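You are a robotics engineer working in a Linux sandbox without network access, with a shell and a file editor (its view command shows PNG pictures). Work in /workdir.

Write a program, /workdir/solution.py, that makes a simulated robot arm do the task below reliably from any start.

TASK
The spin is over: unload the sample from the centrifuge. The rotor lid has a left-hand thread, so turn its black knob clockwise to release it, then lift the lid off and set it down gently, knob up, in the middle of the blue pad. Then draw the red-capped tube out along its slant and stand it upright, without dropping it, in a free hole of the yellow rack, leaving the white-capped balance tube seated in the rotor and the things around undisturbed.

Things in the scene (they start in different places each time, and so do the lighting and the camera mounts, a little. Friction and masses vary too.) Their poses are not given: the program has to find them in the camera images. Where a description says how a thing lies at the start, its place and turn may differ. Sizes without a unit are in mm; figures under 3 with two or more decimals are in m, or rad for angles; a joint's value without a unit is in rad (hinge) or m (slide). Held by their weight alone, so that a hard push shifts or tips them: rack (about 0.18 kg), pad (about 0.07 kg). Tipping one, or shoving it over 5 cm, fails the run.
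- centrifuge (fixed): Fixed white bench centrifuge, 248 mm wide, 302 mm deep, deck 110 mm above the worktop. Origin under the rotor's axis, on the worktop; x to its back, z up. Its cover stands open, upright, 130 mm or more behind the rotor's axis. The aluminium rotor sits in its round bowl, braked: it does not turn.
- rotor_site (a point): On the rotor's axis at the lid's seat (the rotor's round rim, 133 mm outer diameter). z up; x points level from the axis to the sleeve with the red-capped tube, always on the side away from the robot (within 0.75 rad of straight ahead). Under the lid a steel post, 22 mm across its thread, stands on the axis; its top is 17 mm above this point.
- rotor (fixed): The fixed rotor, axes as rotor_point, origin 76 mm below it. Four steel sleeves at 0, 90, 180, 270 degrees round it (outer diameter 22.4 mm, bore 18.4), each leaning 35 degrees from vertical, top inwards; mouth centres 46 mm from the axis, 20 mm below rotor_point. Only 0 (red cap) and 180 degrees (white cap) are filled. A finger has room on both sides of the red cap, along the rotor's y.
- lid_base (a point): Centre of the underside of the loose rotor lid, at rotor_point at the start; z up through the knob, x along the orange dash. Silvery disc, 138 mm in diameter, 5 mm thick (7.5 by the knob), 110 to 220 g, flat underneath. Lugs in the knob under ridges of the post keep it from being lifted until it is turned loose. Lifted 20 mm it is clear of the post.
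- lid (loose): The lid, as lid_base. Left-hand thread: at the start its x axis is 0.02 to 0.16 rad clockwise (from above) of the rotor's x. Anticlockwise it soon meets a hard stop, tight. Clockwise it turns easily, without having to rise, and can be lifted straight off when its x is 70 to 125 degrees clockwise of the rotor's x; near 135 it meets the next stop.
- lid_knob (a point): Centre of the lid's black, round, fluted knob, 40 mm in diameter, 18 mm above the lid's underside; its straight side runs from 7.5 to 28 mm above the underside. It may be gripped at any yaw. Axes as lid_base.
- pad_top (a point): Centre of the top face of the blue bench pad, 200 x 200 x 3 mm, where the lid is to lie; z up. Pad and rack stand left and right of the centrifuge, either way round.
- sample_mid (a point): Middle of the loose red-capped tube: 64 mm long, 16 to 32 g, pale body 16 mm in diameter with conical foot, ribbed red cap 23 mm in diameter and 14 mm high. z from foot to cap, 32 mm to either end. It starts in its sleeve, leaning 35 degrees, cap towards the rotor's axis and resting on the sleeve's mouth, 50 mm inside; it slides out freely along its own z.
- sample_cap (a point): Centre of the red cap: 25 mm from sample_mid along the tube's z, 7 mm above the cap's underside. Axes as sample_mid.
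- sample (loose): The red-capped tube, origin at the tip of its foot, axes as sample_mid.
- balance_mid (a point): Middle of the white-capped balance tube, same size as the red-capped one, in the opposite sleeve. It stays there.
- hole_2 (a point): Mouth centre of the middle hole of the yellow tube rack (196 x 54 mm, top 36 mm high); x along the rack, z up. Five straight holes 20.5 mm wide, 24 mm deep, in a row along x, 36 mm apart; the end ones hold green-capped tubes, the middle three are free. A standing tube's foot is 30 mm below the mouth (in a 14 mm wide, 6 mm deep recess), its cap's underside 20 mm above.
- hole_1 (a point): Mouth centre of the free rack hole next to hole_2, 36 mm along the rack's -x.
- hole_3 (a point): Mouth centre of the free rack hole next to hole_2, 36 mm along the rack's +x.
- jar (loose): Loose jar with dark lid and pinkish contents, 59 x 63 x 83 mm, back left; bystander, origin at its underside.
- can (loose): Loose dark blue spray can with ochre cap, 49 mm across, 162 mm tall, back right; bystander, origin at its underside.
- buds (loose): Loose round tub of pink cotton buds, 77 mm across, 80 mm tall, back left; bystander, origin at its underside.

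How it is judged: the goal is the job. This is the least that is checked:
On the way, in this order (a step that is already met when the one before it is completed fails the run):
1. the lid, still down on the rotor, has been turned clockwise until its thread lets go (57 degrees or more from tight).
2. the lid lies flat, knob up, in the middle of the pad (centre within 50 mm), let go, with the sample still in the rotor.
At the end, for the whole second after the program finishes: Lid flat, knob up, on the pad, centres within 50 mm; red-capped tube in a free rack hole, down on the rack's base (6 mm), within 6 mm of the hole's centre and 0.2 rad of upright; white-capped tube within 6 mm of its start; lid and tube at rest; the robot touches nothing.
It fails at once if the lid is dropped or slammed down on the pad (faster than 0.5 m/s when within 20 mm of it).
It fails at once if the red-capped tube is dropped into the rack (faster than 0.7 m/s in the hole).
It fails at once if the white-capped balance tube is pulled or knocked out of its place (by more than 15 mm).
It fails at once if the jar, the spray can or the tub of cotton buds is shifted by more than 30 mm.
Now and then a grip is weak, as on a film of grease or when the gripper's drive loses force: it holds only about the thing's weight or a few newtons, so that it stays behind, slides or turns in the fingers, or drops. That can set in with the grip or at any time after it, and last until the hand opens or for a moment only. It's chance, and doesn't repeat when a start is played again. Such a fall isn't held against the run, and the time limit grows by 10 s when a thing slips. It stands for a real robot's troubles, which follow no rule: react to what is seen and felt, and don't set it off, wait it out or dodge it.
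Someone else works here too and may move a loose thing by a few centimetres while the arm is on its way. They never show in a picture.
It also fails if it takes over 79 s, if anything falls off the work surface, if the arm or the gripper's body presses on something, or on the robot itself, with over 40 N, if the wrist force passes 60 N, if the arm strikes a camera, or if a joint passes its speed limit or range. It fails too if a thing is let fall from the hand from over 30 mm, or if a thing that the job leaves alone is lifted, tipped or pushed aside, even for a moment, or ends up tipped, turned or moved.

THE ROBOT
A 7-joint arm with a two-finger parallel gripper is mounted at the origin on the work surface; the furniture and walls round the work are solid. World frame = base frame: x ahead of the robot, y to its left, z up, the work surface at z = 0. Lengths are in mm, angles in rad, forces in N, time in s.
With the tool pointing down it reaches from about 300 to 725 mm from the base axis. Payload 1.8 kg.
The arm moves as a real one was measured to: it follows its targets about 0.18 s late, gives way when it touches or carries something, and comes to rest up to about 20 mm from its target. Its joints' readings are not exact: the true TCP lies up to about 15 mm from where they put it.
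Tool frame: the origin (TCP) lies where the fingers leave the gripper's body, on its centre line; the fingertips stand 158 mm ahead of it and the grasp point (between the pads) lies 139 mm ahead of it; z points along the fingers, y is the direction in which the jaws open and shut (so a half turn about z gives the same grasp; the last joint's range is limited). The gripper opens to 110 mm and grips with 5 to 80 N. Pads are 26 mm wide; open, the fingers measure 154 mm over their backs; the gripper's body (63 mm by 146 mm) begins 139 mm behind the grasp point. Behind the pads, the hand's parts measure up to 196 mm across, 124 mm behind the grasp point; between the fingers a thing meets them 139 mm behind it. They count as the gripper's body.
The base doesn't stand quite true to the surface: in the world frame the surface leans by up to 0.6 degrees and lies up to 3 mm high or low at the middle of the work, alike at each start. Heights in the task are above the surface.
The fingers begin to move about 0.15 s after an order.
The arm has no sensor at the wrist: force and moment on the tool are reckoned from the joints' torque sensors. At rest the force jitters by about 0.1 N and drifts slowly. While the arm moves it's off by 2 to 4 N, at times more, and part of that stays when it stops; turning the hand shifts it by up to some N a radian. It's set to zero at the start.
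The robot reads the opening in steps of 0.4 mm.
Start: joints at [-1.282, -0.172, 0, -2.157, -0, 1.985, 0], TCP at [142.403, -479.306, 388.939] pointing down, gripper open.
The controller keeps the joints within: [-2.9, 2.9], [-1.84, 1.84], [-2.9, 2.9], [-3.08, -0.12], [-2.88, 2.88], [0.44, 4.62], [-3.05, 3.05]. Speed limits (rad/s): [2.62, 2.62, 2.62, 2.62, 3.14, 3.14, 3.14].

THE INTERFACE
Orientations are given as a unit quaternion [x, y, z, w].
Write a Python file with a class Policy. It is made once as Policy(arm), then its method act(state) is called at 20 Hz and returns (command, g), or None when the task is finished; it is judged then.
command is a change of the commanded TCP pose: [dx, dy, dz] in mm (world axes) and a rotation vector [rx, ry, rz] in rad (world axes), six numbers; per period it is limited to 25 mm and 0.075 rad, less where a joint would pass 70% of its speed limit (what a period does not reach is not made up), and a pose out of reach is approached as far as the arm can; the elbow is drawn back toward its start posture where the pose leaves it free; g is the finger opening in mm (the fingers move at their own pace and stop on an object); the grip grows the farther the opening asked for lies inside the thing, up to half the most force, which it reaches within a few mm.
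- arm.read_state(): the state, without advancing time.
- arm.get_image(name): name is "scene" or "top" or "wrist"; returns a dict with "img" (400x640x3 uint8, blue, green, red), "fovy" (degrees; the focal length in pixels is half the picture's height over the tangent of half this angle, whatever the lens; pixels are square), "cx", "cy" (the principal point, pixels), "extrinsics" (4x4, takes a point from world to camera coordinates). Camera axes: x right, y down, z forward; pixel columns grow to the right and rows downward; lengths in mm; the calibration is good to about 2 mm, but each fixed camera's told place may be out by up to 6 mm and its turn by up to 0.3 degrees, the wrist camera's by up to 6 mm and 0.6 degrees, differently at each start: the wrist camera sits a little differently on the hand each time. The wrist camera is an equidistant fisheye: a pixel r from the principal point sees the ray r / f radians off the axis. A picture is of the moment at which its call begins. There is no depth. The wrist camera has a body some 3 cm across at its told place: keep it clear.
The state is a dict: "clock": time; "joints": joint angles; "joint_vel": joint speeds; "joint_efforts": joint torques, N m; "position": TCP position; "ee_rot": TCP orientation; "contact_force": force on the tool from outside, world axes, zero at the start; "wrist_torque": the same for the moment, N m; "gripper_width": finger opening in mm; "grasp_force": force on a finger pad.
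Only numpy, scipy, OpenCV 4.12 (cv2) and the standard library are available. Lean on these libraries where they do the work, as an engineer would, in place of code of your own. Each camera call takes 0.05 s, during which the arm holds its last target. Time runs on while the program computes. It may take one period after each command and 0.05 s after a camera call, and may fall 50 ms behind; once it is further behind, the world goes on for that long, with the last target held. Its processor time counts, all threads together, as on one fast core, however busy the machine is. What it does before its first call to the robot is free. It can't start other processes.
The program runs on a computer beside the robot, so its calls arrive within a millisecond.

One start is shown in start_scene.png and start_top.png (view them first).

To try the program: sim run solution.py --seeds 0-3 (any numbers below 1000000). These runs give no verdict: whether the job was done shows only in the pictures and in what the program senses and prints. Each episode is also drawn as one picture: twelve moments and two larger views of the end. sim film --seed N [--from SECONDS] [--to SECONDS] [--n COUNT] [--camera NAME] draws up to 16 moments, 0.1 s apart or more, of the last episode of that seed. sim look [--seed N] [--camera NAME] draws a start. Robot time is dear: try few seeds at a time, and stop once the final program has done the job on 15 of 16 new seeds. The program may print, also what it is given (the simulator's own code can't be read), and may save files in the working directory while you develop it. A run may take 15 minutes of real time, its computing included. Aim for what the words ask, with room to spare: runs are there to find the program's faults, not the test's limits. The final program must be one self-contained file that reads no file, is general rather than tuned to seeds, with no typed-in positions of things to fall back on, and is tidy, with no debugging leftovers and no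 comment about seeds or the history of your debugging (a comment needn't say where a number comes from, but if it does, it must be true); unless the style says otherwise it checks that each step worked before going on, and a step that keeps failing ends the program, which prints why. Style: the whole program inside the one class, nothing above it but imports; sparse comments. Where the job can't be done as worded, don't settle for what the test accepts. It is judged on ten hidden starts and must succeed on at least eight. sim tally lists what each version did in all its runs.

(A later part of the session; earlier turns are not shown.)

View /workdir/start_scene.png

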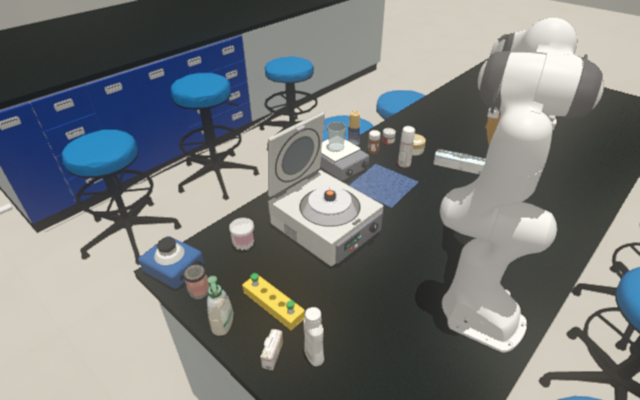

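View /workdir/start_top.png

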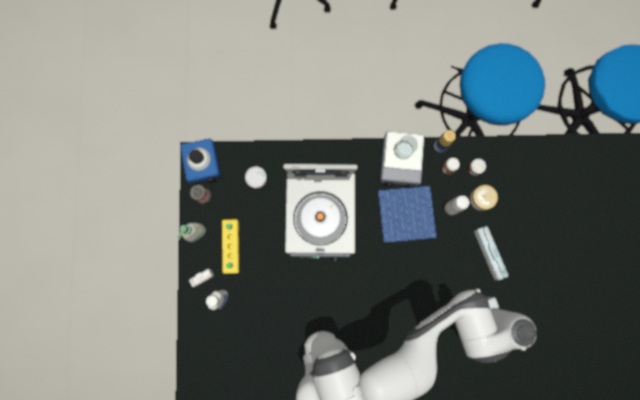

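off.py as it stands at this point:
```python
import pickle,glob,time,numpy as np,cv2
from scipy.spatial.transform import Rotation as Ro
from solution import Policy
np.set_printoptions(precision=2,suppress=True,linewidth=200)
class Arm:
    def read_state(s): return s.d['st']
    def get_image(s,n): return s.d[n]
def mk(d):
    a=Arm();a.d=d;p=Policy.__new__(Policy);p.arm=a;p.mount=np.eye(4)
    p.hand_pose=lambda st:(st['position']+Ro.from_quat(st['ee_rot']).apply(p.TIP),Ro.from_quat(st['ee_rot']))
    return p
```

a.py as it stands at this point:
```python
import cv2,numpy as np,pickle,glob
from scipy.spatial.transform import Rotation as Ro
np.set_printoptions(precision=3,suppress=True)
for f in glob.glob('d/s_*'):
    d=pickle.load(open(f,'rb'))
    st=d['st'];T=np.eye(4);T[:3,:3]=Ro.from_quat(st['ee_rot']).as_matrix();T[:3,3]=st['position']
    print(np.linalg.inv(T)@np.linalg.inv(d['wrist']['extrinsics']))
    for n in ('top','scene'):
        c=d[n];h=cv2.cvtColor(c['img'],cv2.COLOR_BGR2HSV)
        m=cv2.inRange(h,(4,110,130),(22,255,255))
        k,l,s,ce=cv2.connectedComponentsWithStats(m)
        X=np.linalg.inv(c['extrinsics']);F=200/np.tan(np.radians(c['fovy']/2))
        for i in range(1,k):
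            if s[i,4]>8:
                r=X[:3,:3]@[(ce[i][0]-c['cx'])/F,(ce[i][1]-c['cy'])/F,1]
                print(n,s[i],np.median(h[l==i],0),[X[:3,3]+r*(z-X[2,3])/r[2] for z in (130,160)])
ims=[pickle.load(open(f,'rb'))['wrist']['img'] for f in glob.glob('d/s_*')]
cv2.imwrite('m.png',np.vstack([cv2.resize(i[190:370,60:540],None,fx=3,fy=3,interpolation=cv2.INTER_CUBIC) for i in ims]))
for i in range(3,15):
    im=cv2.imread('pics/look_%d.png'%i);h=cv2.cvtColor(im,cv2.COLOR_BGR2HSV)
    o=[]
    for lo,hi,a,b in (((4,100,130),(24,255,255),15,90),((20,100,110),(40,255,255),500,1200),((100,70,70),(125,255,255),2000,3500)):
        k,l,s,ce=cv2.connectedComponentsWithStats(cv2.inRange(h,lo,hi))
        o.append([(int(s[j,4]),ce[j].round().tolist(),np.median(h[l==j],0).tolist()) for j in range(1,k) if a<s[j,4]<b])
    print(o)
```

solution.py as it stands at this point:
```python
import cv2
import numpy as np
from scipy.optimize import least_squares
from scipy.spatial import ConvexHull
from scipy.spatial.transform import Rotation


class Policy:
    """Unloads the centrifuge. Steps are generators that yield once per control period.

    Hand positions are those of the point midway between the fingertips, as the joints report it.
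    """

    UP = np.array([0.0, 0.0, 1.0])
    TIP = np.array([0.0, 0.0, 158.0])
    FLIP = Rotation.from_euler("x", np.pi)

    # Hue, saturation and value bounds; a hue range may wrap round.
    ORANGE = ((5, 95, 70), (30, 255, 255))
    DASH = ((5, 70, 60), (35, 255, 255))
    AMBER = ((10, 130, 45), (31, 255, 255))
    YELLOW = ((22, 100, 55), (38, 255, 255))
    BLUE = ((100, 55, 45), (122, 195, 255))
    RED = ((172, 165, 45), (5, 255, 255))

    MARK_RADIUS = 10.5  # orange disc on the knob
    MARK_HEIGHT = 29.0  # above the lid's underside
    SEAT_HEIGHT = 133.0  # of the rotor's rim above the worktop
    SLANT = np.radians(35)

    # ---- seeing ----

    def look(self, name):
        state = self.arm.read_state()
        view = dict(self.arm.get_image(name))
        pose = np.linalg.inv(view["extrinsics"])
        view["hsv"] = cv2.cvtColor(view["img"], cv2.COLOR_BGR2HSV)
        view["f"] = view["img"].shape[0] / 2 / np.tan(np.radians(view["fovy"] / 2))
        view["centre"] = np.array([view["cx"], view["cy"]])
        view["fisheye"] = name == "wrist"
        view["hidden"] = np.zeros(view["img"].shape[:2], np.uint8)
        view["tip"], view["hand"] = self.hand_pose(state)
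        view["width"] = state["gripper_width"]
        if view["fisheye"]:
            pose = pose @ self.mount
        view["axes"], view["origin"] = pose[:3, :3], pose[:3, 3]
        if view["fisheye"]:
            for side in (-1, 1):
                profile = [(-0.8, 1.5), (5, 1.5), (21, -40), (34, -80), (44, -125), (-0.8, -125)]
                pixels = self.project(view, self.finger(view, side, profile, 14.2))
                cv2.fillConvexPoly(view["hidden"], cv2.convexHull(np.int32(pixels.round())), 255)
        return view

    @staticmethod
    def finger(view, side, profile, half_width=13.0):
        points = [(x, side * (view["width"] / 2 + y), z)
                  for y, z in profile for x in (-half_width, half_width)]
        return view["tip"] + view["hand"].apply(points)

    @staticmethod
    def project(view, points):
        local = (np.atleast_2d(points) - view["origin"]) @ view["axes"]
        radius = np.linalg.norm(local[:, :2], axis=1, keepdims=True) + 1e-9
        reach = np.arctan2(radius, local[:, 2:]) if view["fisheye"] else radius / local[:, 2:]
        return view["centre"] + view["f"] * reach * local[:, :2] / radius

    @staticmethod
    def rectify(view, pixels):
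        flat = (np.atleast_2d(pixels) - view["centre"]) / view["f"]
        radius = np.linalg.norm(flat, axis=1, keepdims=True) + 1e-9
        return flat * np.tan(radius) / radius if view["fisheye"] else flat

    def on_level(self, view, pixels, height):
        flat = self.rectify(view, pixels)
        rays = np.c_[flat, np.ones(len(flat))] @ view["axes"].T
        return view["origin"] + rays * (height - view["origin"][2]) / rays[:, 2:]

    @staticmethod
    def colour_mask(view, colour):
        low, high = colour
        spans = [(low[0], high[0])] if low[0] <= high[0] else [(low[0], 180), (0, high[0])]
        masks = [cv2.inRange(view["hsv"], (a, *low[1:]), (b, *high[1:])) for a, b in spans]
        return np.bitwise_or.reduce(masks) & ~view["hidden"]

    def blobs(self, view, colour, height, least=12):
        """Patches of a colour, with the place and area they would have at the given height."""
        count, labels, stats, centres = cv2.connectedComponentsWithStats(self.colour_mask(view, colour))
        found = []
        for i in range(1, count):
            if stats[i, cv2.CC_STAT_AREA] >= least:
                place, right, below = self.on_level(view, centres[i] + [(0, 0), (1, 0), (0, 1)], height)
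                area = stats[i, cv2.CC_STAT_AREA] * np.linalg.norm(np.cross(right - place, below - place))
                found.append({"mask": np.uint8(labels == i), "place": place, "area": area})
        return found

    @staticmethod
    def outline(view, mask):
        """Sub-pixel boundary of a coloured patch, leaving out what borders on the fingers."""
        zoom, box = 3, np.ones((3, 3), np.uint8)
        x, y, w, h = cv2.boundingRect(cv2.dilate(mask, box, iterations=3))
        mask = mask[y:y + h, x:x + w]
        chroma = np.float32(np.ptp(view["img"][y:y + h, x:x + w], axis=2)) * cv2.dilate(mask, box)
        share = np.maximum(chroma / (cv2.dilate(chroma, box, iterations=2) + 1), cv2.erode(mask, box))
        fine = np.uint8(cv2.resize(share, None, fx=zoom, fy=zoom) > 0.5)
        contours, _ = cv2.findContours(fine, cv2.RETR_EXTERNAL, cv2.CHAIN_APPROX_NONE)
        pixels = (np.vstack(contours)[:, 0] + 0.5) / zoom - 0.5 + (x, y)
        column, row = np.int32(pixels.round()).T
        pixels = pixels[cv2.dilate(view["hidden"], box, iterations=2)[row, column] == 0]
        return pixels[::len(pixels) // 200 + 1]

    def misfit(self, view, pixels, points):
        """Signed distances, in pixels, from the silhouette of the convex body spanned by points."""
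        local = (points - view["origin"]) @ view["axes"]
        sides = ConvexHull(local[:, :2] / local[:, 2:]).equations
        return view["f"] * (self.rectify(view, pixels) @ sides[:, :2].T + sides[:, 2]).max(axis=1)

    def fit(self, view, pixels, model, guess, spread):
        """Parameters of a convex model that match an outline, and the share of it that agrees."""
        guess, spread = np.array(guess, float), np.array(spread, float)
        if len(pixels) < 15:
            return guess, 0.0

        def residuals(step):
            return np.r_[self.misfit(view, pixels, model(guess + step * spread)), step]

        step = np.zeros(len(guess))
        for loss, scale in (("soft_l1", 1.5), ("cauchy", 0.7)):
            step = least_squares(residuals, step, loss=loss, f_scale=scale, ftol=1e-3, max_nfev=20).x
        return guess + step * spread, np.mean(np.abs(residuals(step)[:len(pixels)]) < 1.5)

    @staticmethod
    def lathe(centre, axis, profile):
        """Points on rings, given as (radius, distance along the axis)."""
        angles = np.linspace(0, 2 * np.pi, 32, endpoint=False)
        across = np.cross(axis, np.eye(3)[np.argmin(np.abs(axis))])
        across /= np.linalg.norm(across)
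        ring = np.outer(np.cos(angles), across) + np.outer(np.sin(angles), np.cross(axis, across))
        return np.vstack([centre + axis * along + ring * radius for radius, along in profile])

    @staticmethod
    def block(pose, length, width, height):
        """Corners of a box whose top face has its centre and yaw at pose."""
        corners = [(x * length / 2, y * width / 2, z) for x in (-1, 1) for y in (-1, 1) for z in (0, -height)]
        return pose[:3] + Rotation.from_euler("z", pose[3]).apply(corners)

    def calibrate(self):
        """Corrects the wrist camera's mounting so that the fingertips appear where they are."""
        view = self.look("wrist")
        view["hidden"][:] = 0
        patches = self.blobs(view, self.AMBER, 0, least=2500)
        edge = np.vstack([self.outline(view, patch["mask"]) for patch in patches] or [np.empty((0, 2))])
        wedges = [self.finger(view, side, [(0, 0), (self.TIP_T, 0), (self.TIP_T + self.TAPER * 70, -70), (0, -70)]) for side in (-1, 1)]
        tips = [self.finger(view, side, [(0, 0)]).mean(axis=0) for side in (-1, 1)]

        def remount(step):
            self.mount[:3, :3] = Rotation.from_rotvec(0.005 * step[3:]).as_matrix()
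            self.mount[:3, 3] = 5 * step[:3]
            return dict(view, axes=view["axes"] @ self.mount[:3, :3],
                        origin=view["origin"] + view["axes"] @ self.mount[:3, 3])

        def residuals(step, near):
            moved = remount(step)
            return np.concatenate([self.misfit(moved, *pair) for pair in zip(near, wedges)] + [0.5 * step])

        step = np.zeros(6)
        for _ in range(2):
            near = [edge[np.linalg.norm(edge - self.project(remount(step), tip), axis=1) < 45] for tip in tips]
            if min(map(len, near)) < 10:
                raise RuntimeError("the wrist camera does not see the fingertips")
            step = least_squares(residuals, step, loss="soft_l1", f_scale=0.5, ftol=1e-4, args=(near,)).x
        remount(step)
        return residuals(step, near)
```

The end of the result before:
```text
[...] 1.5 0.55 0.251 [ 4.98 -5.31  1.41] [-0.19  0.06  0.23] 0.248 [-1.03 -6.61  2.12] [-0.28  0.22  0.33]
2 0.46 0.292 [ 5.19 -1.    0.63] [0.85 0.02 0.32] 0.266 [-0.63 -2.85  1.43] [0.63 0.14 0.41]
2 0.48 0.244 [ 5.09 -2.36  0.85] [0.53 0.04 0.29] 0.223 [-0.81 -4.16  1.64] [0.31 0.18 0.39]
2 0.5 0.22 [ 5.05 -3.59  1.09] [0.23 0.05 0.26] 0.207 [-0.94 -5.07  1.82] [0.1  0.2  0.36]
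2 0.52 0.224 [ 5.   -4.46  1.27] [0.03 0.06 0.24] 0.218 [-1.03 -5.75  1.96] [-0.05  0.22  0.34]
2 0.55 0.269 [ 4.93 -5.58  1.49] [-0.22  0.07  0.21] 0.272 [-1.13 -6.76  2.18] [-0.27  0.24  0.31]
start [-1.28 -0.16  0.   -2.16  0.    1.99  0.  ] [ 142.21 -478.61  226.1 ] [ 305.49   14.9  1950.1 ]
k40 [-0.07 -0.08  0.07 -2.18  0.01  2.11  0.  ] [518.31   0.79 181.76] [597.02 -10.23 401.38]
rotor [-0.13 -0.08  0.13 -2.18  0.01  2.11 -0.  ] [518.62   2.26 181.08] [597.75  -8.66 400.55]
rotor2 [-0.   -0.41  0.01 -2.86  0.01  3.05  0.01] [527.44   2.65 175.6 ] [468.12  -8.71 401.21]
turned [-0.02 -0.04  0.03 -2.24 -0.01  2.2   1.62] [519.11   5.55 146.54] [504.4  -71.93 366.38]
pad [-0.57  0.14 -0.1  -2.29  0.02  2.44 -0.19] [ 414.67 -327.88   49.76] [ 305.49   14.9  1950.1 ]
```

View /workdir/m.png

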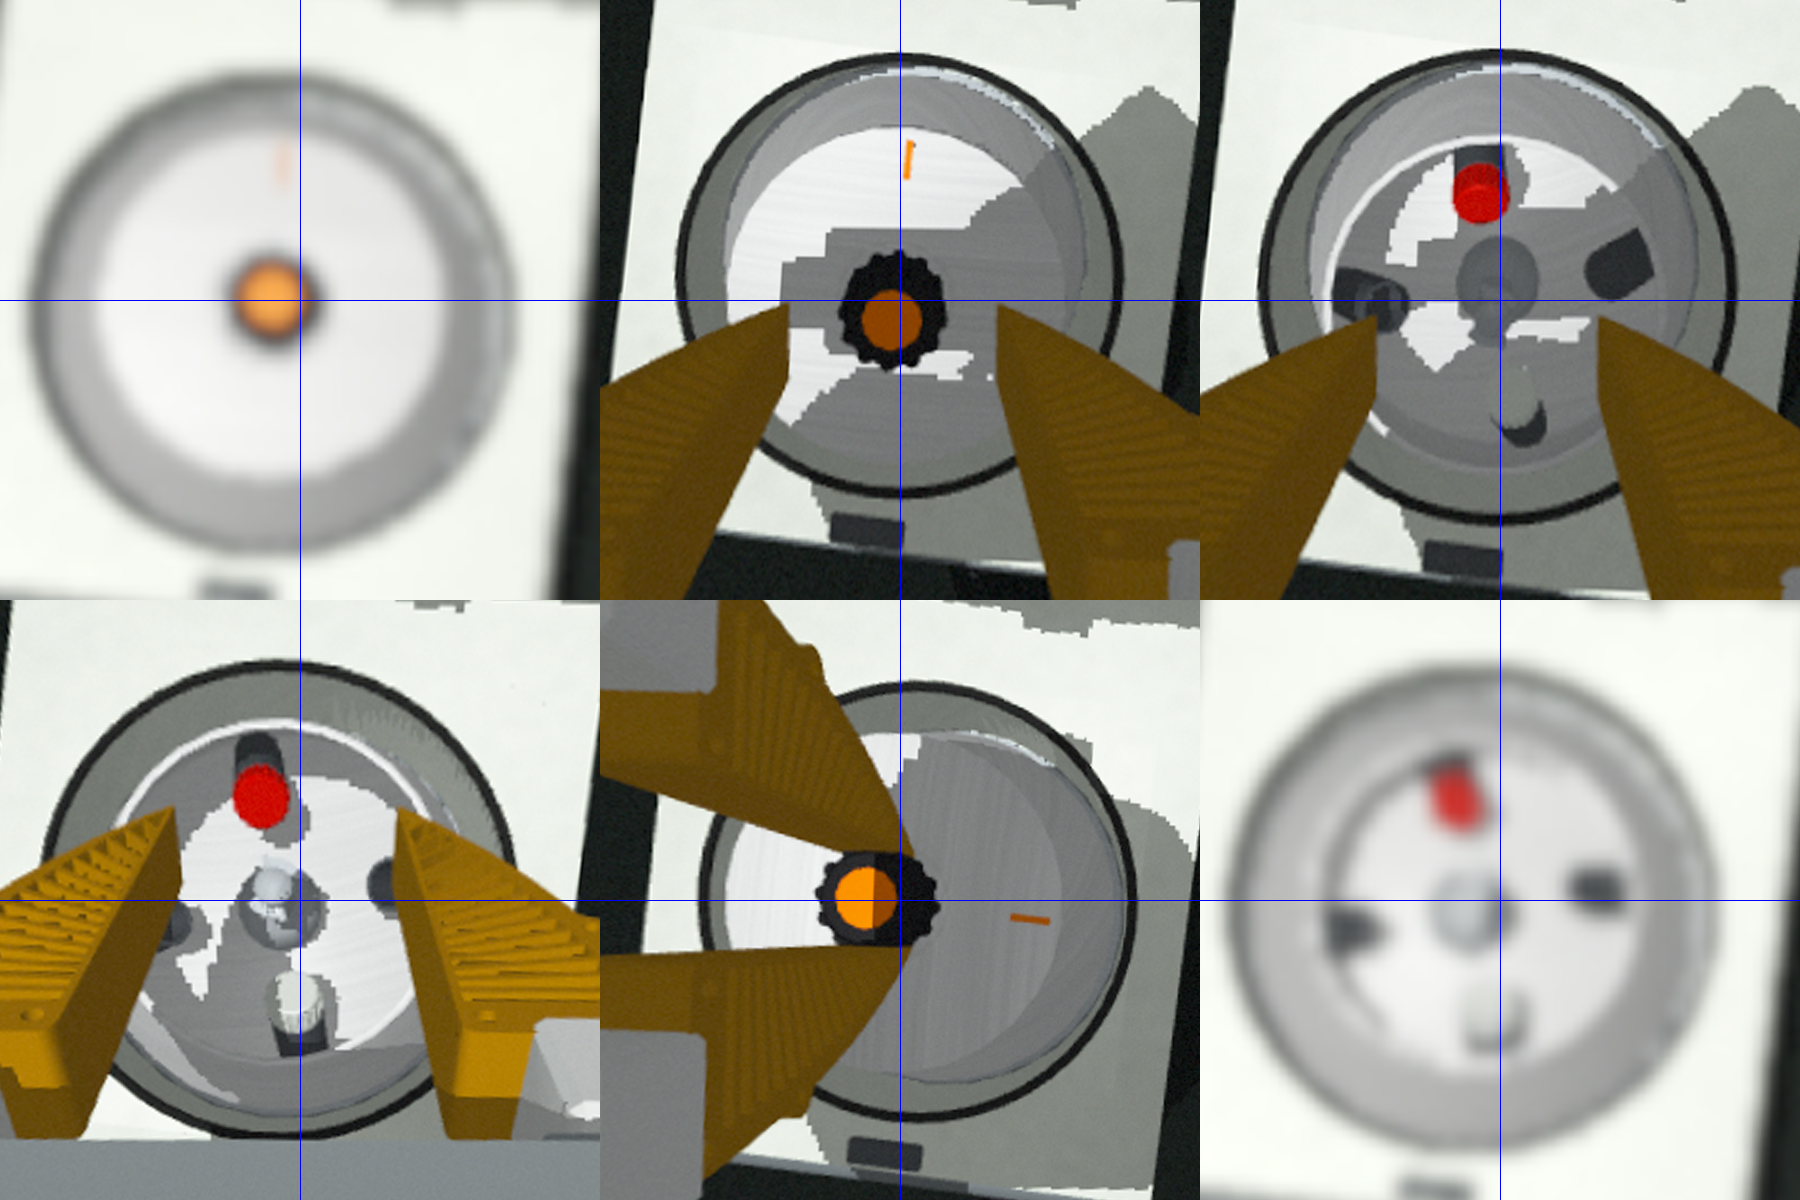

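```bash
cd /workdir; python3 - <<'E'
s=open('solution.py').read()
s=s.replace("""        wedges = [self.finger(view, side, [(0, 0), (self.TIP_T, 0), (self.TIP_T + self.TAPER * 70, -70), (0, -70)]) for side in (-1, 1)]""","""        wedges = [self.finger(view, side, [(0, 0), (1.5, 0), (37.5, -70), (0, -70)]) for side in (-1, 1)]""")
s=s.replace("        return residuals(step, near)\n","")
s=s.replace("MARK_RADIUS = 10.5 ","MARK_RADIUS = 10.85 ").replace("MARK_HEIGHT = 29.0","MARK_HEIGHT = 28.5")
s=s.replace("""    SLANT = np.radians(35)
""","""    RING_RADIUS = 99.5  # black seal round the bowl
    RING_DEPTH = 23.0  # below the rotor's rim
    SLANT = np.radians(35)
    LOOSE_TURN = np.radians(88)
    CAP = [(11.0, 7), (11.0, -7)]
    BODY = [(8, -7), (8, -47), (3, -57)]
    TRAVEL_HEIGHT = 200.0

    # Modified Denavit-Hartenberg rows (a, d, alpha in quarter turns) and the arm's give.
    LINKS = [(0, 333, 0), (0, 0, -1), (0, 316, 1), (82.5, 0, 1), (-82.5, 384, -1), (0, 0, 1), (88, 0, 1)]
    JOINT_STIFFNESS = np.diag([40.0, 30, 50, 25, 35, 25, 10])
    TOOL_STIFFNESS = np.diag([400e-6] * 3 + [13.0] * 3)
    JOINT_FRICTION = np.array([0.3, 1.1, 0.3, 1.0, 0.5, 0.7, 0.33])

    def __init__(self, arm):
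        cv2.setNumThreads(1)
        self.arm = arm
        self.state = arm.read_state()
        self.tip, self.hand = self.hand_pose(self.state)
        self.goal = (self.tip, self.hand)
        self.recent_goals = [self.goal] * 5
        self.commanded = (np.array(self.state["position"]), self.hand)
        self.error, self.bias, self.rubbing = np.zeros(6), np.zeros(6), np.zeros(7)
        self.compliant = False
        self.opening = 110.0
        self.mount = np.eye(4)
        self.steps = self.job()

    def act(self, state):
        self.state = state
        self.tip, self.hand = self.hand_pose(state)
        try:
            next(self.steps)
        except StopIteration:
            return None
        except RuntimeError as reason:
            print(f"Stopped: {reason}.")
            return None
        return self.track(), self.opening

    # ---- the job ----

    def job(self):
        self.calibrate()
        self.survey()
        yield from self.unload_lid()
        yield from self.unload_tube()

    def unload_lid(self):
        self.loose_yaw = None
        mark = self.seat + self.UP * self.MARK_HEIGHT
        for _ in range(5):
            trouble = (yield from self.take_lid(mark)) or (yield from self.lay_lid())
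            if not trouble:
                return
            print(f"{self.state['clock']:.1f} s: {trouble}.")
            mark = yield from self.search_lid()
        raise RuntimeError(f"the lid could not be moved to the pad ({trouble})")

    def take_lid(self, mark):
        self.opening = 70.0
        if np.linalg.norm((mark - self.tip)[:2]) > 25:
            yield from self.travel(mark + self.UP * 50, self.pointing(0.3))
        view = self.look("wrist")
        mark, dash = self.see_lid(view, mark)
        if mark is None:
            return "the knob is not where it was expected"
        if self.loose_yaw is None:
            if dash is None:
                return "the lid's dash is not in sight"
            self.seat, self.loose_yaw = mark - self.UP * self.MARK_HEIGHT, dash - self.LOOSE_TURN
        seated = np.linalg.norm(mark - self.UP * self.MARK_HEIGHT - self.seat) < 10
        turn = self.wrap(dash - self.loose_yaw) if seated and dash is not None else 0.0
        yaw = self.angles(self.goal[1])[0]
        if abs(turn) < 0.15:
            turn = 0.0
        else:
            yaw = self.loose_yaw + turn + np.clip(-self.loose_yaw - turn / 2, -0.5, 0.5)

        yield from self.move(mark + self.UP * 12, self.pointing(yaw))
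        yield from self.settle()
        mark, _ = self.see_lid(self.look("wrist"), mark)
        if mark is None:
            return "the knob went out of sight"
        yield from self.reach(mark - self.UP * 17)
        if not (yield from self.grip(24)):
            yield from self.let_go(70, 35)
            return "the fingers missed the knob"

        if turn:
            yield from self.move(self.goal[0], self.pointing(yaw - turn), spin=0.9)
            yield from self.pause(0.3)
            _, dash = self.see_lid(self.look("wrist"), mark)
            if dash is None or abs(self.wrap(dash - self.loose_yaw)) > 0.2:
                yield from self.let_go(70, 35)
                return "the lid did not turn with the hand"
        low = self.goal[0]
        stuck = yield from self.move(low + self.UP * 28, speed=35, until=self.pushed(-self.UP, 14))
        if stuck:
            yield from self.move(low, speed=35)
        if stuck or self.empty():
            yield from self.let_go(70, 35)
            return "the lid did not come up"
        self.compliant = False
        return None

    def lay_lid(self):
        self.survey_pad(self.look("top"))
        yield from self.travel(self.pad[:3] + self.UP * 150, self.pointing(0.0), until=self.empty)
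        for clearance in (35, 10):
            view = self.look("wrist")
            mark, _ = self.see_lid(view, self.tip + self.UP * 17)
            if self.empty() or mark is None:
                return "the lid slipped out of the hand"
            self.see_pad(view)
            hold = view["tip"] - mark + self.UP * self.MARK_HEIGHT
            yield from self.lower(self.pad[:3] + hold + self.UP * clearance, until=self.empty)
        if self.empty():
            return "the lid slipped out of the hand"
        self.compliant = True
        yield from self.move(self.goal[0] - self.UP * 32, speed=18, until=self.pushed(self.UP, 6))
        yield from self.let_go(70, 45)
        view = self.look("wrist")
        self.see_pad(view)
        mark, _ = self.see_lid(view, self.pad[:3] + self.UP * self.MARK_HEIGHT)
        return None if self.on_pad(mark) else "the lid does not lie in the middle of the pad"

    def on_pad(self, mark):
        if mark is None:
            return False
        offset = mark - self.pad[:3]
        return np.linalg.norm(offset[:2]) < 25 and abs(offset[2] - self.MARK_HEIGHT) < 10

    def search_lid(self):
        self.opening, self.compliant = 70.0, False
        yield from self.pause(0.4)
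        mark, _ = self.see_lid(self.look("wrist"), self.tip - self.UP * 25, 300)
        if mark is None:
            raise RuntimeError("the lid is lost")
        return mark

    def unload_tube(self):
        for _ in range(5):
            trouble = (yield from self.draw_tube()) or (yield from self.stand_tube())
            if not trouble:
                return
            print(f"{self.state['clock']:.1f} s: {trouble}.")
        raise RuntimeError(f"the tube could not be moved to the rack ({trouble})")

    def sleeve(self, yaw):
        \"\"\"Cap centre and axis of a tube seated in the sleeve at this yaw.\"\"\"
        axis = -self.pointing(yaw, self.SLANT).apply(self.UP)
        return self.seat + [46 * np.cos(yaw), 46 * np.sin(yaw), -20] + 7 * axis, axis

    def draw_tube(self):
        self.opening, self.compliant = 44.0, False
        yaw = self.loose_yaw + self.LOOSE_TURN + 0.12
        for distance in (70, 22, -5):
            cap, axis = self.sleeve(yaw)
            # A little steeper than the tube and off its centre, the fingers pass the post.
            hand = self.pointing(yaw, self.SLANT - np.radians(6))
            target = cap + axis * distance + hand.apply([3, 0, 0])
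            if distance < 0:
                yield from self.reach(target, hand)
                break
            yield from self.travel(target, hand)
            yaw = self.see_rotor(self.look("wrist"))
            if yaw is None:
                return "the red cap is not in its sleeve"
        if not (yield from self.grip(10)):
            yield from self.let_go(44, 40)
            return "the fingers missed the cap"
        self.look("wrist")
        start, outward = self.goal[0], self.pointing(yaw, self.SLANT).apply([1, 0, 0])
        self.in_hand = self.hand.inv().apply([cap - self.tip, axis])
        snagged = self.pushed(-axis, 18)
        stuck = yield from self.move(start + axis * 30, speed=30, until=snagged)
        self.compliant = False
        self.look("wrist")
        stuck = stuck or (yield from self.move(start + axis * 58 + outward * 5, speed=30, until=snagged))
        if stuck:
            yield from self.move(start, speed=30, until=self.pushed(axis, 25))
        if stuck or self.empty():
            yield from self.let_go(44, 20)
            return "the tube did not come out"
        self.look("wrist")
        return None

    def stand_tube(self):
        cap, axis = self.in_hand
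        hand = self.pointing(0.0, np.arcsin(axis[0]))
        for clearance in (80, 25, 6):
            holes = self.rack[:3] + np.outer([-36, 36], [np.cos(self.rack[3]), np.sin(self.rack[3]), 0])
            hole = holes[np.argmin(holes[:, 0])]
            yield from self.travel(hole + self.UP * clearance - hand.apply(cap - 57 * axis), hand, 240, until=self.empty)
            if self.empty():
                return "the tube slipped out of the hand"
            self.see_rack(self.look("wrist"))
            self.look("scene")
        yield from self.move(self.goal[0] - self.UP * 48, speed=22, until=self.pushed(self.UP, 5))
        self.compliant = True
        self.look("wrist")
        yield from self.let_go(44, 50)
        self.look("wrist")
        return None

    # ---- moving ----

    def hand_pose(self, state):
        hand = Rotation.from_quat(state["ee_rot"])
        return state["position"] + hand.apply(self.TIP), hand

    def pointing(self, yaw, tilt=0.0, roll=0.0):
        \"\"\"Hand with its camera side facing yaw and its fingers tilted that way from straight down.\"\"\"
        return Rotation.from_euler("ZYX", [yaw, -tilt, roll]) * self.FLIP

    def angles(self, hand):
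        return (hand * self.FLIP).as_euler("ZYX") * [1, -1, 1]

    @staticmethod
    def wrap(angle):
        return (angle + np.pi) % (2 * np.pi) - np.pi

    @staticmethod
    def twist(to, start):
        return np.r_[to[0] - start[0], (to[1] * start[1].inv()).as_rotvec()]

    def jacobian(self, point):
        frame, origin, columns = np.eye(3), np.zeros(3), []
        for (a, d, alpha), angle in zip(self.LINKS, self.state["joints"]):
            origin = origin + frame[:, 0] * a
            frame = frame @ Rotation.from_euler("XZ", [alpha * np.pi / 2, angle]).as_matrix()
            origin = origin + frame[:, 2] * d
            columns.append(np.r_[np.cross(frame[:, 2], point - origin), frame[:, 2]])
        return np.transpose(columns)

    def track(self):
        \"\"\"Command that makes the hand follow self.goal: PI feedback plus a lead against joint friction.\"\"\"
        self.recent_goals = self.recent_goals[1:] + [self.goal]
        self.error = self.twist(self.recent_goals[0], (self.tip, self.hand))
        advance = self.twist(self.goal, self.recent_goals[-2])
        bound = np.repeat([6.0, 0.02], 3)
        error = np.zeros(6) if self.compliant else np.clip(self.error, -bound, bound)
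        if np.all(np.abs(self.twist(self.goal, self.recent_goals[0])) < 2.5 * bound):
            self.bias = np.clip(self.bias + 0.09 * error, -3 * bound, 3 * bound)

        at_tip, at_tcp = self.jacobian(self.tip), self.jacobian(self.state["position"])
        self.rubbing = np.clip(self.rubbing + np.linalg.pinv(at_tip) @ (150 * error + 1000 * advance), -1, 1)
        stiffness = self.JOINT_STIFFNESS + at_tcp.T @ self.TOOL_STIFFNESS @ at_tcp
        lead = self.bias + 0.35 * error + at_tip @ np.linalg.solve(stiffness, self.rubbing * self.JOINT_FRICTION)

        hand = Rotation.from_rotvec(lead[3:]) * self.goal[1]
        step = self.twist((self.goal[0] + lead[:3] - hand.apply(self.TIP), hand), self.commanded)
        step /= max(1.0, np.linalg.norm(step[:3]) / 25, np.linalg.norm(step[3:]) / 0.075)
        self.commanded = (self.commanded[0] + step[:3], Rotation.from_rotvec(step[3:]) * self.commanded[1])
        return step

    def move(self, tip, hand=None, speed=130, spin=0.85, until=None):
        \"\"\"Straight, eased move. Returns True if `until` cut it short.\"\"\"
        start, first = self.goal[0], self.angles(self.goal[1])
        last = first if hand is None else self.angles(hand)
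        length, angle = np.linalg.norm(tip - start), np.linalg.norm(last - first)
        seconds = max(length / speed, np.sqrt(length / 160), angle / spin, np.sqrt(angle))
        for u in np.linspace(0, 1, int(seconds * 20) + 2)[1:]:
            share = u * u * (3 - 2 * u)
            self.goal = (start + share * (tip - start), self.pointing(*(first + share * (last - first))))
            yield
            if until and until():
                return True
        return False

    def travel(self, tip, hand, height=TRAVEL_HEIGHT, until=None):
        \"\"\"Goes up, across and down, unless the target is close by.\"\"\"
        if np.linalg.norm((tip - self.goal[0])[:2]) > 60:
            for corner, facing in ((self.goal[0], None), (tip, hand)):
                above = np.r_[corner[:2], max(corner[2], height)]
                if (yield from self.move(above, facing, speed=270, until=until)):
                    return
        if not (yield from self.move(tip, hand, until=until)):
            yield from self.settle()

    def lower(self, tip, hand=None, until=None):
        \"\"\"Lines up above the target before going down to it.\"\"\"
        if np.linalg.norm((tip - self.goal[0])[:2]) > 8:
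            yield from self.move(np.r_[tip[:2], max(tip[2], self.goal[0][2])], hand, until=until)
        if not (yield from self.move(tip, hand, until=until)):
            yield from self.settle()

    def reach(self, tip, hand=None):
        \"\"\"Lines the open fingers up with a thing and slides them over it, stopping if they touch.\"\"\"
        forward = self.goal[1].apply(self.UP)
        lined_up = tip - forward * ((tip - self.goal[0]) @ forward)
        if np.linalg.norm(lined_up - self.goal[0]) > 4:
            yield from self.move(lined_up, hand)
        if (yield from self.move(tip, hand, speed=35, until=self.pushed(-forward, 9))):
            yield from self.move(self.tip - 2 * forward)
        yield from self.settle(1.0)

    def settle(self, tolerance=2.0):
        yield from self.pause(0.3)
        for _ in range(20):
            if np.linalg.norm(self.error[:3]) < tolerance:
                return
            yield

    @staticmethod
    def pause(seconds):
        for _ in range(round(seconds * 20)):
            yield

    def pushed(self, direction, newtons):
        \"\"\"Test for a force on the hand that has grown by this much from now on.\"\"\"
        before = np.array(self.state["contact_force"])
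        return lambda: (self.state["contact_force"] - before) @ direction > newtons

    def empty(self):
        return self.state["gripper_width"] < self.opening + 2

    def grip(self, opening):
        self.opening, self.compliant = opening, True
        yield from self.pause(0.6)
        return not self.empty()

    def let_go(self, opening, retreat):
        self.opening = opening
        yield from self.pause(0.5)
        self.compliant = False
        yield from self.move(self.tip - self.hand.apply(self.UP) * retreat)
        yield from self.pause(0.25)
""")
s+='''
    def convex_part(self, view, pixels):
        """Drops the stretches of an outline where something else covers a convex thing."""
        if len(pixels) < 15:
            return pixels
        flat = self.rectify(view, pixels)
        sides = ConvexHull(flat, qhull_options="QJ").equations
        return pixels[view["f"] * (flat @ sides[:, :2].T + sides[:, 2]).max(axis=1) > -2]

    def rectangle(self, view, mask, height):
        """Centre and yaw of the long side of a patch lying at the given height."""
        points = self.on_level(view, cv2.findNonZero(mask)[:, 0], height)
        centre, size, degrees = cv2.minAreaRect(np.float32(points[:, :2]))
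        return np.r_[centre, height, np.radians(degrees + 90 * (size[0] < size[1]))]

    def knobs(self, view, height):
        """Orange patches with the black knob round them."""
        found = []
        for patch in self.blobs(view, self.ORANGE, height):
            pixels = cv2.findNonZero(patch["mask"])[:, 0]
            radius = np.sqrt(len(pixels) / np.pi)
            if radius > 25 or np.ptp(pixels, axis=0).max() > 3 * radius:
                continue
            polar = cv2.warpPolar(view["img"].min(axis=2), (50, 48), tuple(pixels.mean(axis=0)), 5 * radius,
                                  cv2.INTER_LINEAR + cv2.WARP_FILL_OUTLIERS)
            if np.percentile(polar[:, 30:40], 70) > 1.4 * np.median(polar[:, 14:16]) + 25:
                found.append(patch)
        return found

    def survey(self):
        view = self.look("top")
        racks = [b for b in self.blobs(view, self.YELLOW, 36) if 6000 < b["area"] < 18000]
        if not racks or not self.survey_pad(view):
            raise RuntimeError("the rack or the pad is not in the overhead picture")
        self.rack = self.rectangle(view, max(racks, key=lambda b: b["area"])["mask"], 36)
        between = (self.rack[:3] + self.pad[:3]) / 2
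        marks = [b["place"] for b in self.knobs(view, self.SEAT_HEIGHT + self.MARK_HEIGHT)]
        if not marks:
            raise RuntimeError("the lid is not in the overhead picture")
        self.seat = min(marks, key=lambda mark: abs(mark[1] - between[1])) - self.UP * self.MARK_HEIGHT

    def survey_pad(self, view):
        pads = [b for b in self.blobs(view, self.BLUE, 3)
                if 36000 < b["area"] < 52000 and np.linalg.norm(b["place"]) < 850]
        if pads:
            self.pad = self.rectangle(view, pads[0]["mask"], 3)
        return bool(pads)

    def see_block(self, view, colour, pose, size):
        """Pose of a coloured box near where it was last seen, or None."""
        patches = [b for b in self.blobs(view, colour, pose[2], least=150)
                   if np.linalg.norm(b["place"] - pose[:3]) < 135]
        if not patches:
            return None
        mask = np.bitwise_or.reduce([b["mask"] for b in patches])
        pixels = self.convex_part(view, self.outline(view, mask))
        best, best_share = None, 0.5
        for guess in (self.rectangle(view, mask, pose[2]), pose):
            found, share = self.fit(view, pixels, lambda x: self.block(x, *size), guess, [30, 30, 8, 0.3])
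            if share > best_share and abs(found[2] - size[2]) < 25:
                best, best_share = found, share
            if best_share > 0.85:
                break
        return best

    def see_pad(self, view):
        found = self.see_block(view, self.BLUE, self.pad, (200, 200, 3))
        self.pad = self.pad if found is None else found
        return found is not None

    def see_rack(self, view):
        found = self.see_block(view, self.YELLOW, self.rack, (196, 54, 36))
        self.rack = self.rack if found is None else found
        return found is not None

    def see_lid(self, view, expected, within=60):
        """Centre of the knob's orange mark and yaw of the lid's dash; None for what is not seen."""
        patches = sorted(self.knobs(view, expected[2]), key=lambda b: np.linalg.norm(b["place"] - expected))
        for patch in patches[:3]:
            mark, share = self.fit(view, self.outline(view, patch["mask"]),
                                   lambda x: self.lathe(x, self.UP, [(self.MARK_RADIUS, 0)]),
                                   patch["place"], [40, 40, 40])
            if share > 0.7 and np.linalg.norm(mark - expected) < within:
                pixels = cv2.findNonZero(self.colour_mask(view, self.DASH))[:, 0]
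                spokes = (self.on_level(view, pixels, mark[2] - self.MARK_HEIGHT + 5) - mark)[:, :2]
                spokes = spokes[np.abs(np.linalg.norm(spokes, axis=1) - 52) < 12]
                return mark, np.arctan2(*np.median(spokes, axis=0)[::-1]) if len(spokes) > 10 else None
        return None, None

    def see_ring(self, view):
        """Updates the rotor's place from the black seal round its bowl."""
        value = view["hsv"][:, :, 2]
        dip = cv2.morphologyEx(value, cv2.MORPH_BLACKHAT, np.ones((9, 9), np.uint8))
        pixels = np.argwhere((dip > 30) & (dip > 0.8 * value) & (view["hidden"] == 0))[:, ::-1]
        guess = self.seat - self.UP * self.RING_DEPTH
        radii = np.linalg.norm(self.on_level(view, pixels, guess[2]) - guess, axis=1)
        pixels = pixels[np.abs(radii - self.RING_RADIUS) < 18]
        centre, share = self.fit(view, pixels[::len(pixels) // 500 + 1],
                                 lambda x: self.lathe(x, self.UP, [(self.RING_RADIUS, 0)]), guess, [15] * 3, 3.0)
        if share > 0.6:
            self.seat = centre + self.UP * self.RING_DEPTH

    def see_rotor(self, view):
        """Yaw of the sleeve in which the red-capped tube is seated, or None."""
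        self.see_ring(view)
        for patch in self.blobs(view, self.RED, self.sleeve(0)[0][2], least=100):
            spoke = patch["place"] - self.seat
            yaw = np.arctan2(spoke[1], spoke[0])
            if np.linalg.norm(patch["place"] - self.sleeve(yaw)[0]) < 7:
                return yaw
        return None
'''
s=s.replace("def fit(self, view, pixels, model, guess, spread):","def fit(self, view, pixels, model, guess, spread, slack=1.5):").replace('(("soft_l1", 1.5), ("cauchy", 0.7))','(("soft_l1", slack), ("cauchy", slack / 2))').replace("[:len(pixels)]) < 1.5)","[:len(pixels)]) < slack)")
open('solution.py','w').write(s)
E
cat > t3.py <<'E'
from off import *
log,pics=pickle.load(open('d/p1.pkl','rb'));P={p['tag']:p for p in pics}
p=mk(P['start']);p.calibrate();p.survey();print(p.seat,p.pad,p.rack)
for R in (98.5,99.5,100.5,101.5):
  p.RING_RADIUS=R
  for t in ('k90','k40','k4','turned','rotor','rotor2'):
    p.arm.d=P[t];v=p.look('wrist');y=p.see_rotor(v);print(R,t,p.seat,p.see_lid(v,p.seat+[0,0,28]),y)
    if y is not None:
        c,a=p.sleeve(y);b=p.blobs(v,p.RED,c[2],100)[0];print('   ',c,b['place'],p.fit(v,p.outline(v,b['mask']),lambda x:p.lathe(x,a,p.CAP),c,[20]*3))
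for t in ('pad','let go','rack'):
    p.arm.d=P[t];t0=time.process_time();v=p.look('wrist');print(p.see_pad(v),p.pad,p.see_rack(v),p.rack,p.see_lid(v,v['tip']),time.process_time()-t0)
for i in range(3,15):
    p.arm.d=dict(P['start'],top=dict(P['start']['top'],img=cv2.imread('pics/look_%d.png'%i)));p.survey();print(p.seat,p.pad,p.rack,len(p.knobs(p.look('top'),160)))
E
python3 t3.py
```

```text
Traceback (most recent call last):
  File "/workdir/t3.py", line 3, in <module>
    p=mk(P['start']);p.calibrate();p.survey();print(p.seat,p.pad,p.rack)
                                   ~~~~~~~~^^
  File "/workdir/solution.py", line 538, in survey
    raise RuntimeError("the lid is not in the overhead picture")
RuntimeError: the lid is not in the overhead picture
```

```bash
cd /workdir; cat > t4.py <<'E'
from off import *
log,pics=pickle.load(open('d/p1.pkl','rb'));P={p['tag']:p for p in pics}
p=mk(P['start'])
for i in range(3,15):
  p.arm.d=dict(P['start'],top=dict(P['start']['top'],img=cv2.imread('pics/look_%d.png'%i)));v=p.look('top' if i>3 else 'scene')
  for b in p.blobs(v,p.ORANGE,160):
    px=cv2.findNonZero(b['mask'])[:,0];r=np.sqrt(len(px)/np.pi)
    po=cv2.warpPolar(v["img"].min(axis=2), (50, 48), tuple(px.mean(axis=0)), 5 * r,cv2.INTER_LINEAR + cv2.WARP_FILL_OUTLIERS)
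    print(i,b['place'],int(b['area']),r.round(1),np.ptp(px,axis=0),np.median(po,0)[10:44:2].astype(int))
E
python3 t4.py
```

```text
3 [ 291.76 -698.68  160.  ] 8360 9.7 [16 34] [ 48  56 107  97 100  77  89  88  59  56  59  65 111 143 147 147 150]
3 [ 613.52 -363.37  160.  ] 5176 7.8 [12 17] [ 75  73  58  59  65  70  66  60  61  61  59  59  60  64  89 110 118]
3 [ 436.58 -393.54  160.  ] 491 2.6 [8 3] [106 115 121 127 132 136 139 134 133 135 137 136 134 132 130 127 109]
3 [504.95  12.24 160.  ] 529 3.3 [7 4] [ 75  75  82 113 148 184 200 209 213 212 212 214 216 216 216 217 217]
3 [402.73 454.6  160.  ] 10809 21.9 [65 52] [ 66  54  49  48  49  49  49  51  52  53  54  56  58  75 135 143 145]
4 [ 641.86 -411.51  160.  ] 2636 8.1 [15 17] [42 36 33 34 33 33 33 33 33 33 33 33 35 33 35 40 53]
4 [ 469.29 -269.61  160.  ] 1211 5.6 [ 2 51] [53 52 52 53 53 53 53 53 52 52 41 34 34 34 34 33 34]
4 [ 533.82 -286.94  160.  ] 200 2.3 [2 5] [91 92 94 96 97 97 92 90 87 82 75 67 58 50 44 40 36]
4 [520.76   2.12 160.  ] 514 3.6 [6 6] [ 92 117 150 180 202 214 220 222 223 223 223 223 223 223 223 223 223]
4 [ 496.23 -298.77  160.  ] 485 3.5 [7 7] [ 96 102 104 103  99  94  89  82  75  72  64  52  42  36  35  34  34]
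4 [ 463.88 -297.75  160.  ] 506 3.6 [6 7] [ 99 104 105 105 101  94  87  80  72  64  61  48  39  36  34  34  34]
4 [ 429.63 -295.99  160.  ] 489 3.6 [6 6] [ 98 104 106 106 103  99  93  84  75  75  62  51  41  38  35  34  34]
4 [ 400.43 -282.76  160.  ] 194 2.3 [3 5] [ 96  98 100 102 103 105 104 103 104 103  99  92  87  79  70  65  58]
5 [700.52 259.82 160.  ] 157 2.0 [3 5] [89 85 80 77 73 69 67 65 62 61 61 61 61 61 61 60 61]
5 [607.54 237.59 160.  ] 9037 15.0 [17 52] [95 92 93 75 62 61 63 63 63 63 63 63 64 65 66 77 92]
5 [ 660.   -387.79  160.  ] 1084 5.2 [14 13] [83 68 68 68 66 62 60 60 59 59 58 58 58 59 59 59 58]
5 [533.06  76.61 160.  ] 452 3.4 [6 5] [104 119 145 173 195 209 217 221 223 223 223 223 223 223 223 223 223]
6 [ 807.08 -500.08  160.  ] 2910 8.3 [17 16] [46 39 33 37 41 44 32 33 33 33 33 33 33 33 34 33 33]
6 [502.8   99.91 160.  ] 549 3.7 [7 6] [ 93 121 155 186 206 220 228 230 231 231 231 231 231 231 231 231 231]
6 [367.36 305.81 160.  ] 8716 15.1 [22 55] [35 33 33 33 33 33 33 33 33 33 33 33 33 33 33 33 33]
6 [286.28 344.89 160.  ] 178 2.2 [4 6] [84 78 70 64 57 51 45 42 39 36 35 34 34 33 33 33 33]
7 [ 644.32 -407.4   160.  ] 2817 8.3 [16 17] [45 36 34 34 33 33 33 33 33 33 34 34 35 35 35 41 36]
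7 [501.03 308.33 160.  ] 1588 6.4 [ 7 52] [51 51 49 48 48 48 49 52 40 35 34 34 34 34 34 34 34]
7 [573.65 321.65 160.  ] 152 2.0 [2 6] [93 95 95 96 96 97 97 97 96 94 93 90 87 81 74 67 60]
7 [554.29 417.04 160.  ] 215 2.3 [5 7] [60 59 59 58 57 56 56 55 55 52 48 43 38 36 35 35 34]
7 [549.45  34.18 160.  ] 530 3.7 [6 6] [ 87 115 151 181 201 214 220 222 222 222 222 222 222 222 222 222 222]
7 [541.81 335.97 160.  ] 467 3.4 [6 7] [ 95  99 100 100  98  94  89  84  77  72  68  57  47  40  35  35  35]
7 [506.44 338.26 160.  ] 438 3.3 [6 6] [ 94  99 101 102 100  96  92  84  79  72  68  63  51  43  38  36  34]
7 [474.18 340.59 160.  ] 410 3.2 [5 6] [ 95 100 102 103 102  99  96  91  86  78  74  67  60  48  39  36  35]
7 [412.15 347.28 160.  ] 147 2.0 [7 1] [51 52 53 53 53 53 52 52 50 47 46 44 42 40 39 37 36]
8 [ 646.65 -412.86  160.  ] 2754 8.3 [18 16] [44 37 35 36 35 35 34 35 35 36 35 35 35 36 36 36 36]
8 [ 491.25 -266.03  160.  ] 11111 16.9 [27 55] [36 35 36 35 35 35 35 34 35 35 35 35 36 35 35 35 35]
8 [547.12  36.73 160.  ] 567 3.8 [7 7] [ 99 125 163 195 218 228 233 234 234 234 234 234 234 234 234 234 234]
9 [ 672.06 -375.68  160.  ] 2538 7.9 [16 17] [58 49 44 41 41 41 41 40 41 40 38 39 44 46 47 48 49]
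9 [640.02  -0.45 160.  ] 528 3.6 [6 6] [100 121 156 188 210 224 229 230 231 231 231 231 230 230 230 230 229]
9 [ 462.14 -255.83  160.  ] 11690 17.4 [28 55] [51 50 48 47 45 45 44 44 45 45 45 45 44 45 46 46 45]
10 [ 612.05 -393.71  160.  ] 2746 8.3 [16 16] [52 36 35 35 33 32 29 34 34 35 35 36 35 36 36 36 36]
10 [496.33 351.68 160.  ] 12301 17.7 [18 55] [ 35  35  35  36  35  36  36  36  36  36  43  85 139 149 110 141 109]
10 [532.95 124.91 160.  ] 654 4.1 [7 7] [ 91 138 179 201 213 219 220 219 221 220 221 221 222 223 223 223 222]
11 [ 654.01 -394.03  160.  ] 2308 7.5 [16 15] [45 39 34 34 33 33 32 32 32 32 32 32 32 35 53 64 76]
11 [543.3 163.3 160. ] 593 3.9 [7 7] [ 95 128 170 199 218 228 232 233 233 233 233 233 233 233 233 233 233]
11 [443.16 384.48 160.  ] 9175 15.4 [21 54] [ 34  33  33  33  33  33  32  33  33  42  58 100 110 113  92  89  95]
12 [683.8   74.65 160.  ] 547 3.7 [6 7] [108 129 161 191 213 228 234 235 236 237 237 236 236 235 235 234 234]
12 [ 653.69 -413.    160.  ] 2295 7.5 [15 14] [69 62 58 58 58 57 55 57 58 60 62 62 62 61 61 62 63]
12 [395.4 341.8 160. ] 12170 17.8 [18 56] [49 50 50 49 49 50 51 52 54 54 54 55 55 55 56 57 58]
13 [ 668.04 -392.92  160.  ] 2963 8.5 [23 16] [ 50  42  37  35  35  36  36  35  35  35  35  35  35  36  42  73 102]
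13 [637.22  54.75 160.  ] 670 4.1 [7 7] [ 87 126 168 197 210 215 218 219 219 218 218 218 218 218 218 217 215]
13 [544.58 278.19 160.  ] 11966 17.4 [19 54] [36 36 36 35 35 36 36 36 36 36 37 36 36 39 56 54 85]
14 [ 665.33 -406.15  160.  ] 1357 5.8 [15 15] [76 59 55 54 52 53 54 54 54 51 50 51 52 52 51 51 50]
14 [558.32 141.64 160.  ] 430 3.3 [6 5] [102 106 123 147 173 193 207 214 217 218 219 219 219 219 219 219 219]
14 [417.3  317.35 160.  ] 5741 12.2 [20 54] [71 58 58 59 58 57 54 54 54 55 55 56 56 56 58 60 60]
```

```bash
cd /workdir; python3 - <<'E'
s=open('solution.py').read()
s=s.replace("if np.percentile(polar[:, 30:40], 70) > 1.4 * np.median(polar[:, 14:16]) + 25:","if np.percentile(polar[:, 30:40], 65) > 1.4 * np.median(polar[:, 10:16], axis=0).min() + 20:")
open('solution.py','w').write(s)
E
python3 t3.py
```

```text
[517.78  11.14 133.  ] [ 413.09 -326.17    3.      1.68] [526.25 392.8   36.     0.03]
98.5 k90 [520.75   0.12 130.84] (array([518.96,   0.81, 160.92]), np.float64(-0.08830057422827038)) None
98.5 k40 [520.65   1.47 130.72] (array([518.99,   2.1 , 162.22]), np.float64(-0.09387674675124683)) None
98.5 k4 [520.5    2.16 130.6 ] (array([519.11,   2.95, 163.24]), np.float64(-0.09338131984136733)) None
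98.5 turned [521.03   2.27 131.24] (array([518.91,   3.9 , 164.99]), np.float64(-1.6870641282833185)) None
98.5 rotor [520.68   1.36 130.88] (None, None) 0.1568660530680624
    [562.15   7.92 116.61] [561.69   7.85 116.61] (array([559.63,   8.89, 102.09]), np.float64(1.0))
98.5 rotor2 [520.77   9.03 133.15] (None, None) 0.16052425484676605
    [562.22  15.74 118.88] [561.95  15.69 118.88] (array([565.94,  16.84, 106.67]), np.float64(1.0))
99.5 k90 [519.95   0.12 127.36] (array([518.96,   0.81, 160.91]), np.float64(-0.08830018517508822)) None
99.5 k40 [519.85   1.59 127.75] (array([518.99,   2.1 , 162.22]), np.float64(-0.09387694832562733)) None
99.5 k4 [519.7    2.26 127.99] (array([519.11,   2.95, 163.23]), np.float64(-0.09338141881487069)) None
99.5 turned [521.2    3.04 128.63] (array([518.91,   3.9 , 164.98]), np.float64(-1.6870642978094232)) None
99.5 rotor [519.88   1.46 127.92] (None, None) 0.15702945452120642
    [561.35   8.03 113.65] [561.29   8.02 113.65] (array([559.63,   8.89, 102.08]), np.float64(1.0))
99.5 rotor2 [521.29   9.2  130.19] (None, None) 0.16059481619876972
    [562.73  15.92 115.92] [562.91  15.95 115.92] (array([565.94,  16.84, 106.66]), np.float64(1.0))
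100.5 k90 [519.15   0.11 123.87] (array([518.96,   0.81, 160.9 ]), np.float64(-0.08829983783949563)) None
100.5 k40 [519.06   1.71 124.77] (array([518.99,   2.1 , 162.21]), np.float64(-0.09387712948551846)) None
100.5 k4 [518.91   2.37 125.38] (array([519.11,   2.95, 163.23]), np.float64(-0.09338150846725811)) None
100.5 turned [521.36   3.81 126.01] (array([518.91,   3.9 , 164.98]), np.float64(-1.6870644490881872)) None
100.5 rotor [519.09   1.56 124.95] (None, None) 0.15718975657977632
    [560.55   8.14 110.69] [560.9    8.19 110.69] (array([559.62,   8.9 , 102.07]), np.float64(1.0))
100.5 rotor2 [521.81   9.38 127.23] (None, None) 0.16065634750551566
    [563.25  16.1  112.96] [563.87  16.2  112.96] (array([565.95,  16.85, 106.63]), np.float64(1.0))
101.5 k90 [518.36   0.11 120.39] (array([518.96,   0.81, 160.89]), np.float64(-0.08829954846999079)) None
101.5 k40 [518.27   1.82 121.8 ] (array([518.99,   2.1 , 162.21]), np.float64(-0.09387728117810704)) None
101.5 k4 [518.12   2.48 122.77] (array([519.11,   2.95, 163.23]), np.float64(-0.09338158719916063)) None
101.5 turned [521.53   4.58 123.4 ] (array([518.91,   3.9 , 164.98]), np.float64(-1.68706458022752)) None
101.5 rotor [518.29   1.66 121.99] (None, None) 0.15734695771145696
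    [559.75   8.24 107.72] [560.5    8.36 107.72] (array([559.62,   8.9 , 102.03]), np.float64(1.0))
101.5 rotor2 [522.32   9.56 124.27] (None, None) 0.1607189917667806
    [563.77  16.28 110.01] [564.84  16.45 110.01] (array([565.97,  16.85, 106.58]), np.float64(1.0))
True [ 411.18 -337.78   -0.82    0.11] False [526.25 392.8   36.     0.03] (array([ 415.68, -328.29,   67.14]), np.float64(-0.5937317622707359)) 0.10066439300000063
True [ 411.35 -337.2    -0.95    0.11] False [526.25 392.8   36.     0.03] (array([ 413.2 , -325.32,   31.69]), np.float64(-0.5951440702510622)) 0.08057154399999966
False [ 411.35 -337.2    -0.95    0.11] True [534.24 388.42  38.73   0.05] (None, None) 0.028248934000000503
[446.94 -38.75 133.  ] [ 520.6  -295.39    3.      3.07] [370.75 317.66  36.     3.13] 2
[520.58   2.13 133.  ] [460.49 298.58   3.     0.09] [ 474.6  -317.24   36.      3.12] 1
[532.86  76.55 133.  ] [ 394.9  -247.05    3.      0.05] [635.42 256.55  36.     3.12] 1
[502.64  99.83 133.  ] [ 564.05 -305.37    3.      0.12] [371.19 332.59  36.     2.98] 2
[549.24  34.16 133.  ] [ 395.76 -275.23    3.      0.  ] [520.33 357.95  36.     3.08] 2
[546.92  36.71 133.  ] [411.44 280.32   3.     1.57] [ 505.15 -285.38   36.      0.19] 1
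[639.74  -0.44 133.  ] [472.79 373.79   3.     0.06] [ 474.09 -274.94   36.      0.21] 1
[532.76 124.82 133.  ] [ 396.7  -356.9     3.      3.06] [509.48 375.59  36.     0.03] 2
[543.1  163.17 133.  ] [ 516.37 -304.01    3.      0.04] [456.97 416.89  36.     0.14] 1
[683.49  74.6  133.  ] [ 483.97 -274.57    3.      0.04] [403.4  364.64  36.     0.03] 1
[636.94  54.72 133.  ] [ 463.07 -332.59    3.      0.12] [564.36 296.47  36.     3.14] 1
[558.11 141.53 133.  ] [ 415.66 -300.02    3.      1.6 ] [431.79 351.33  36.     0.2 ] 1
```

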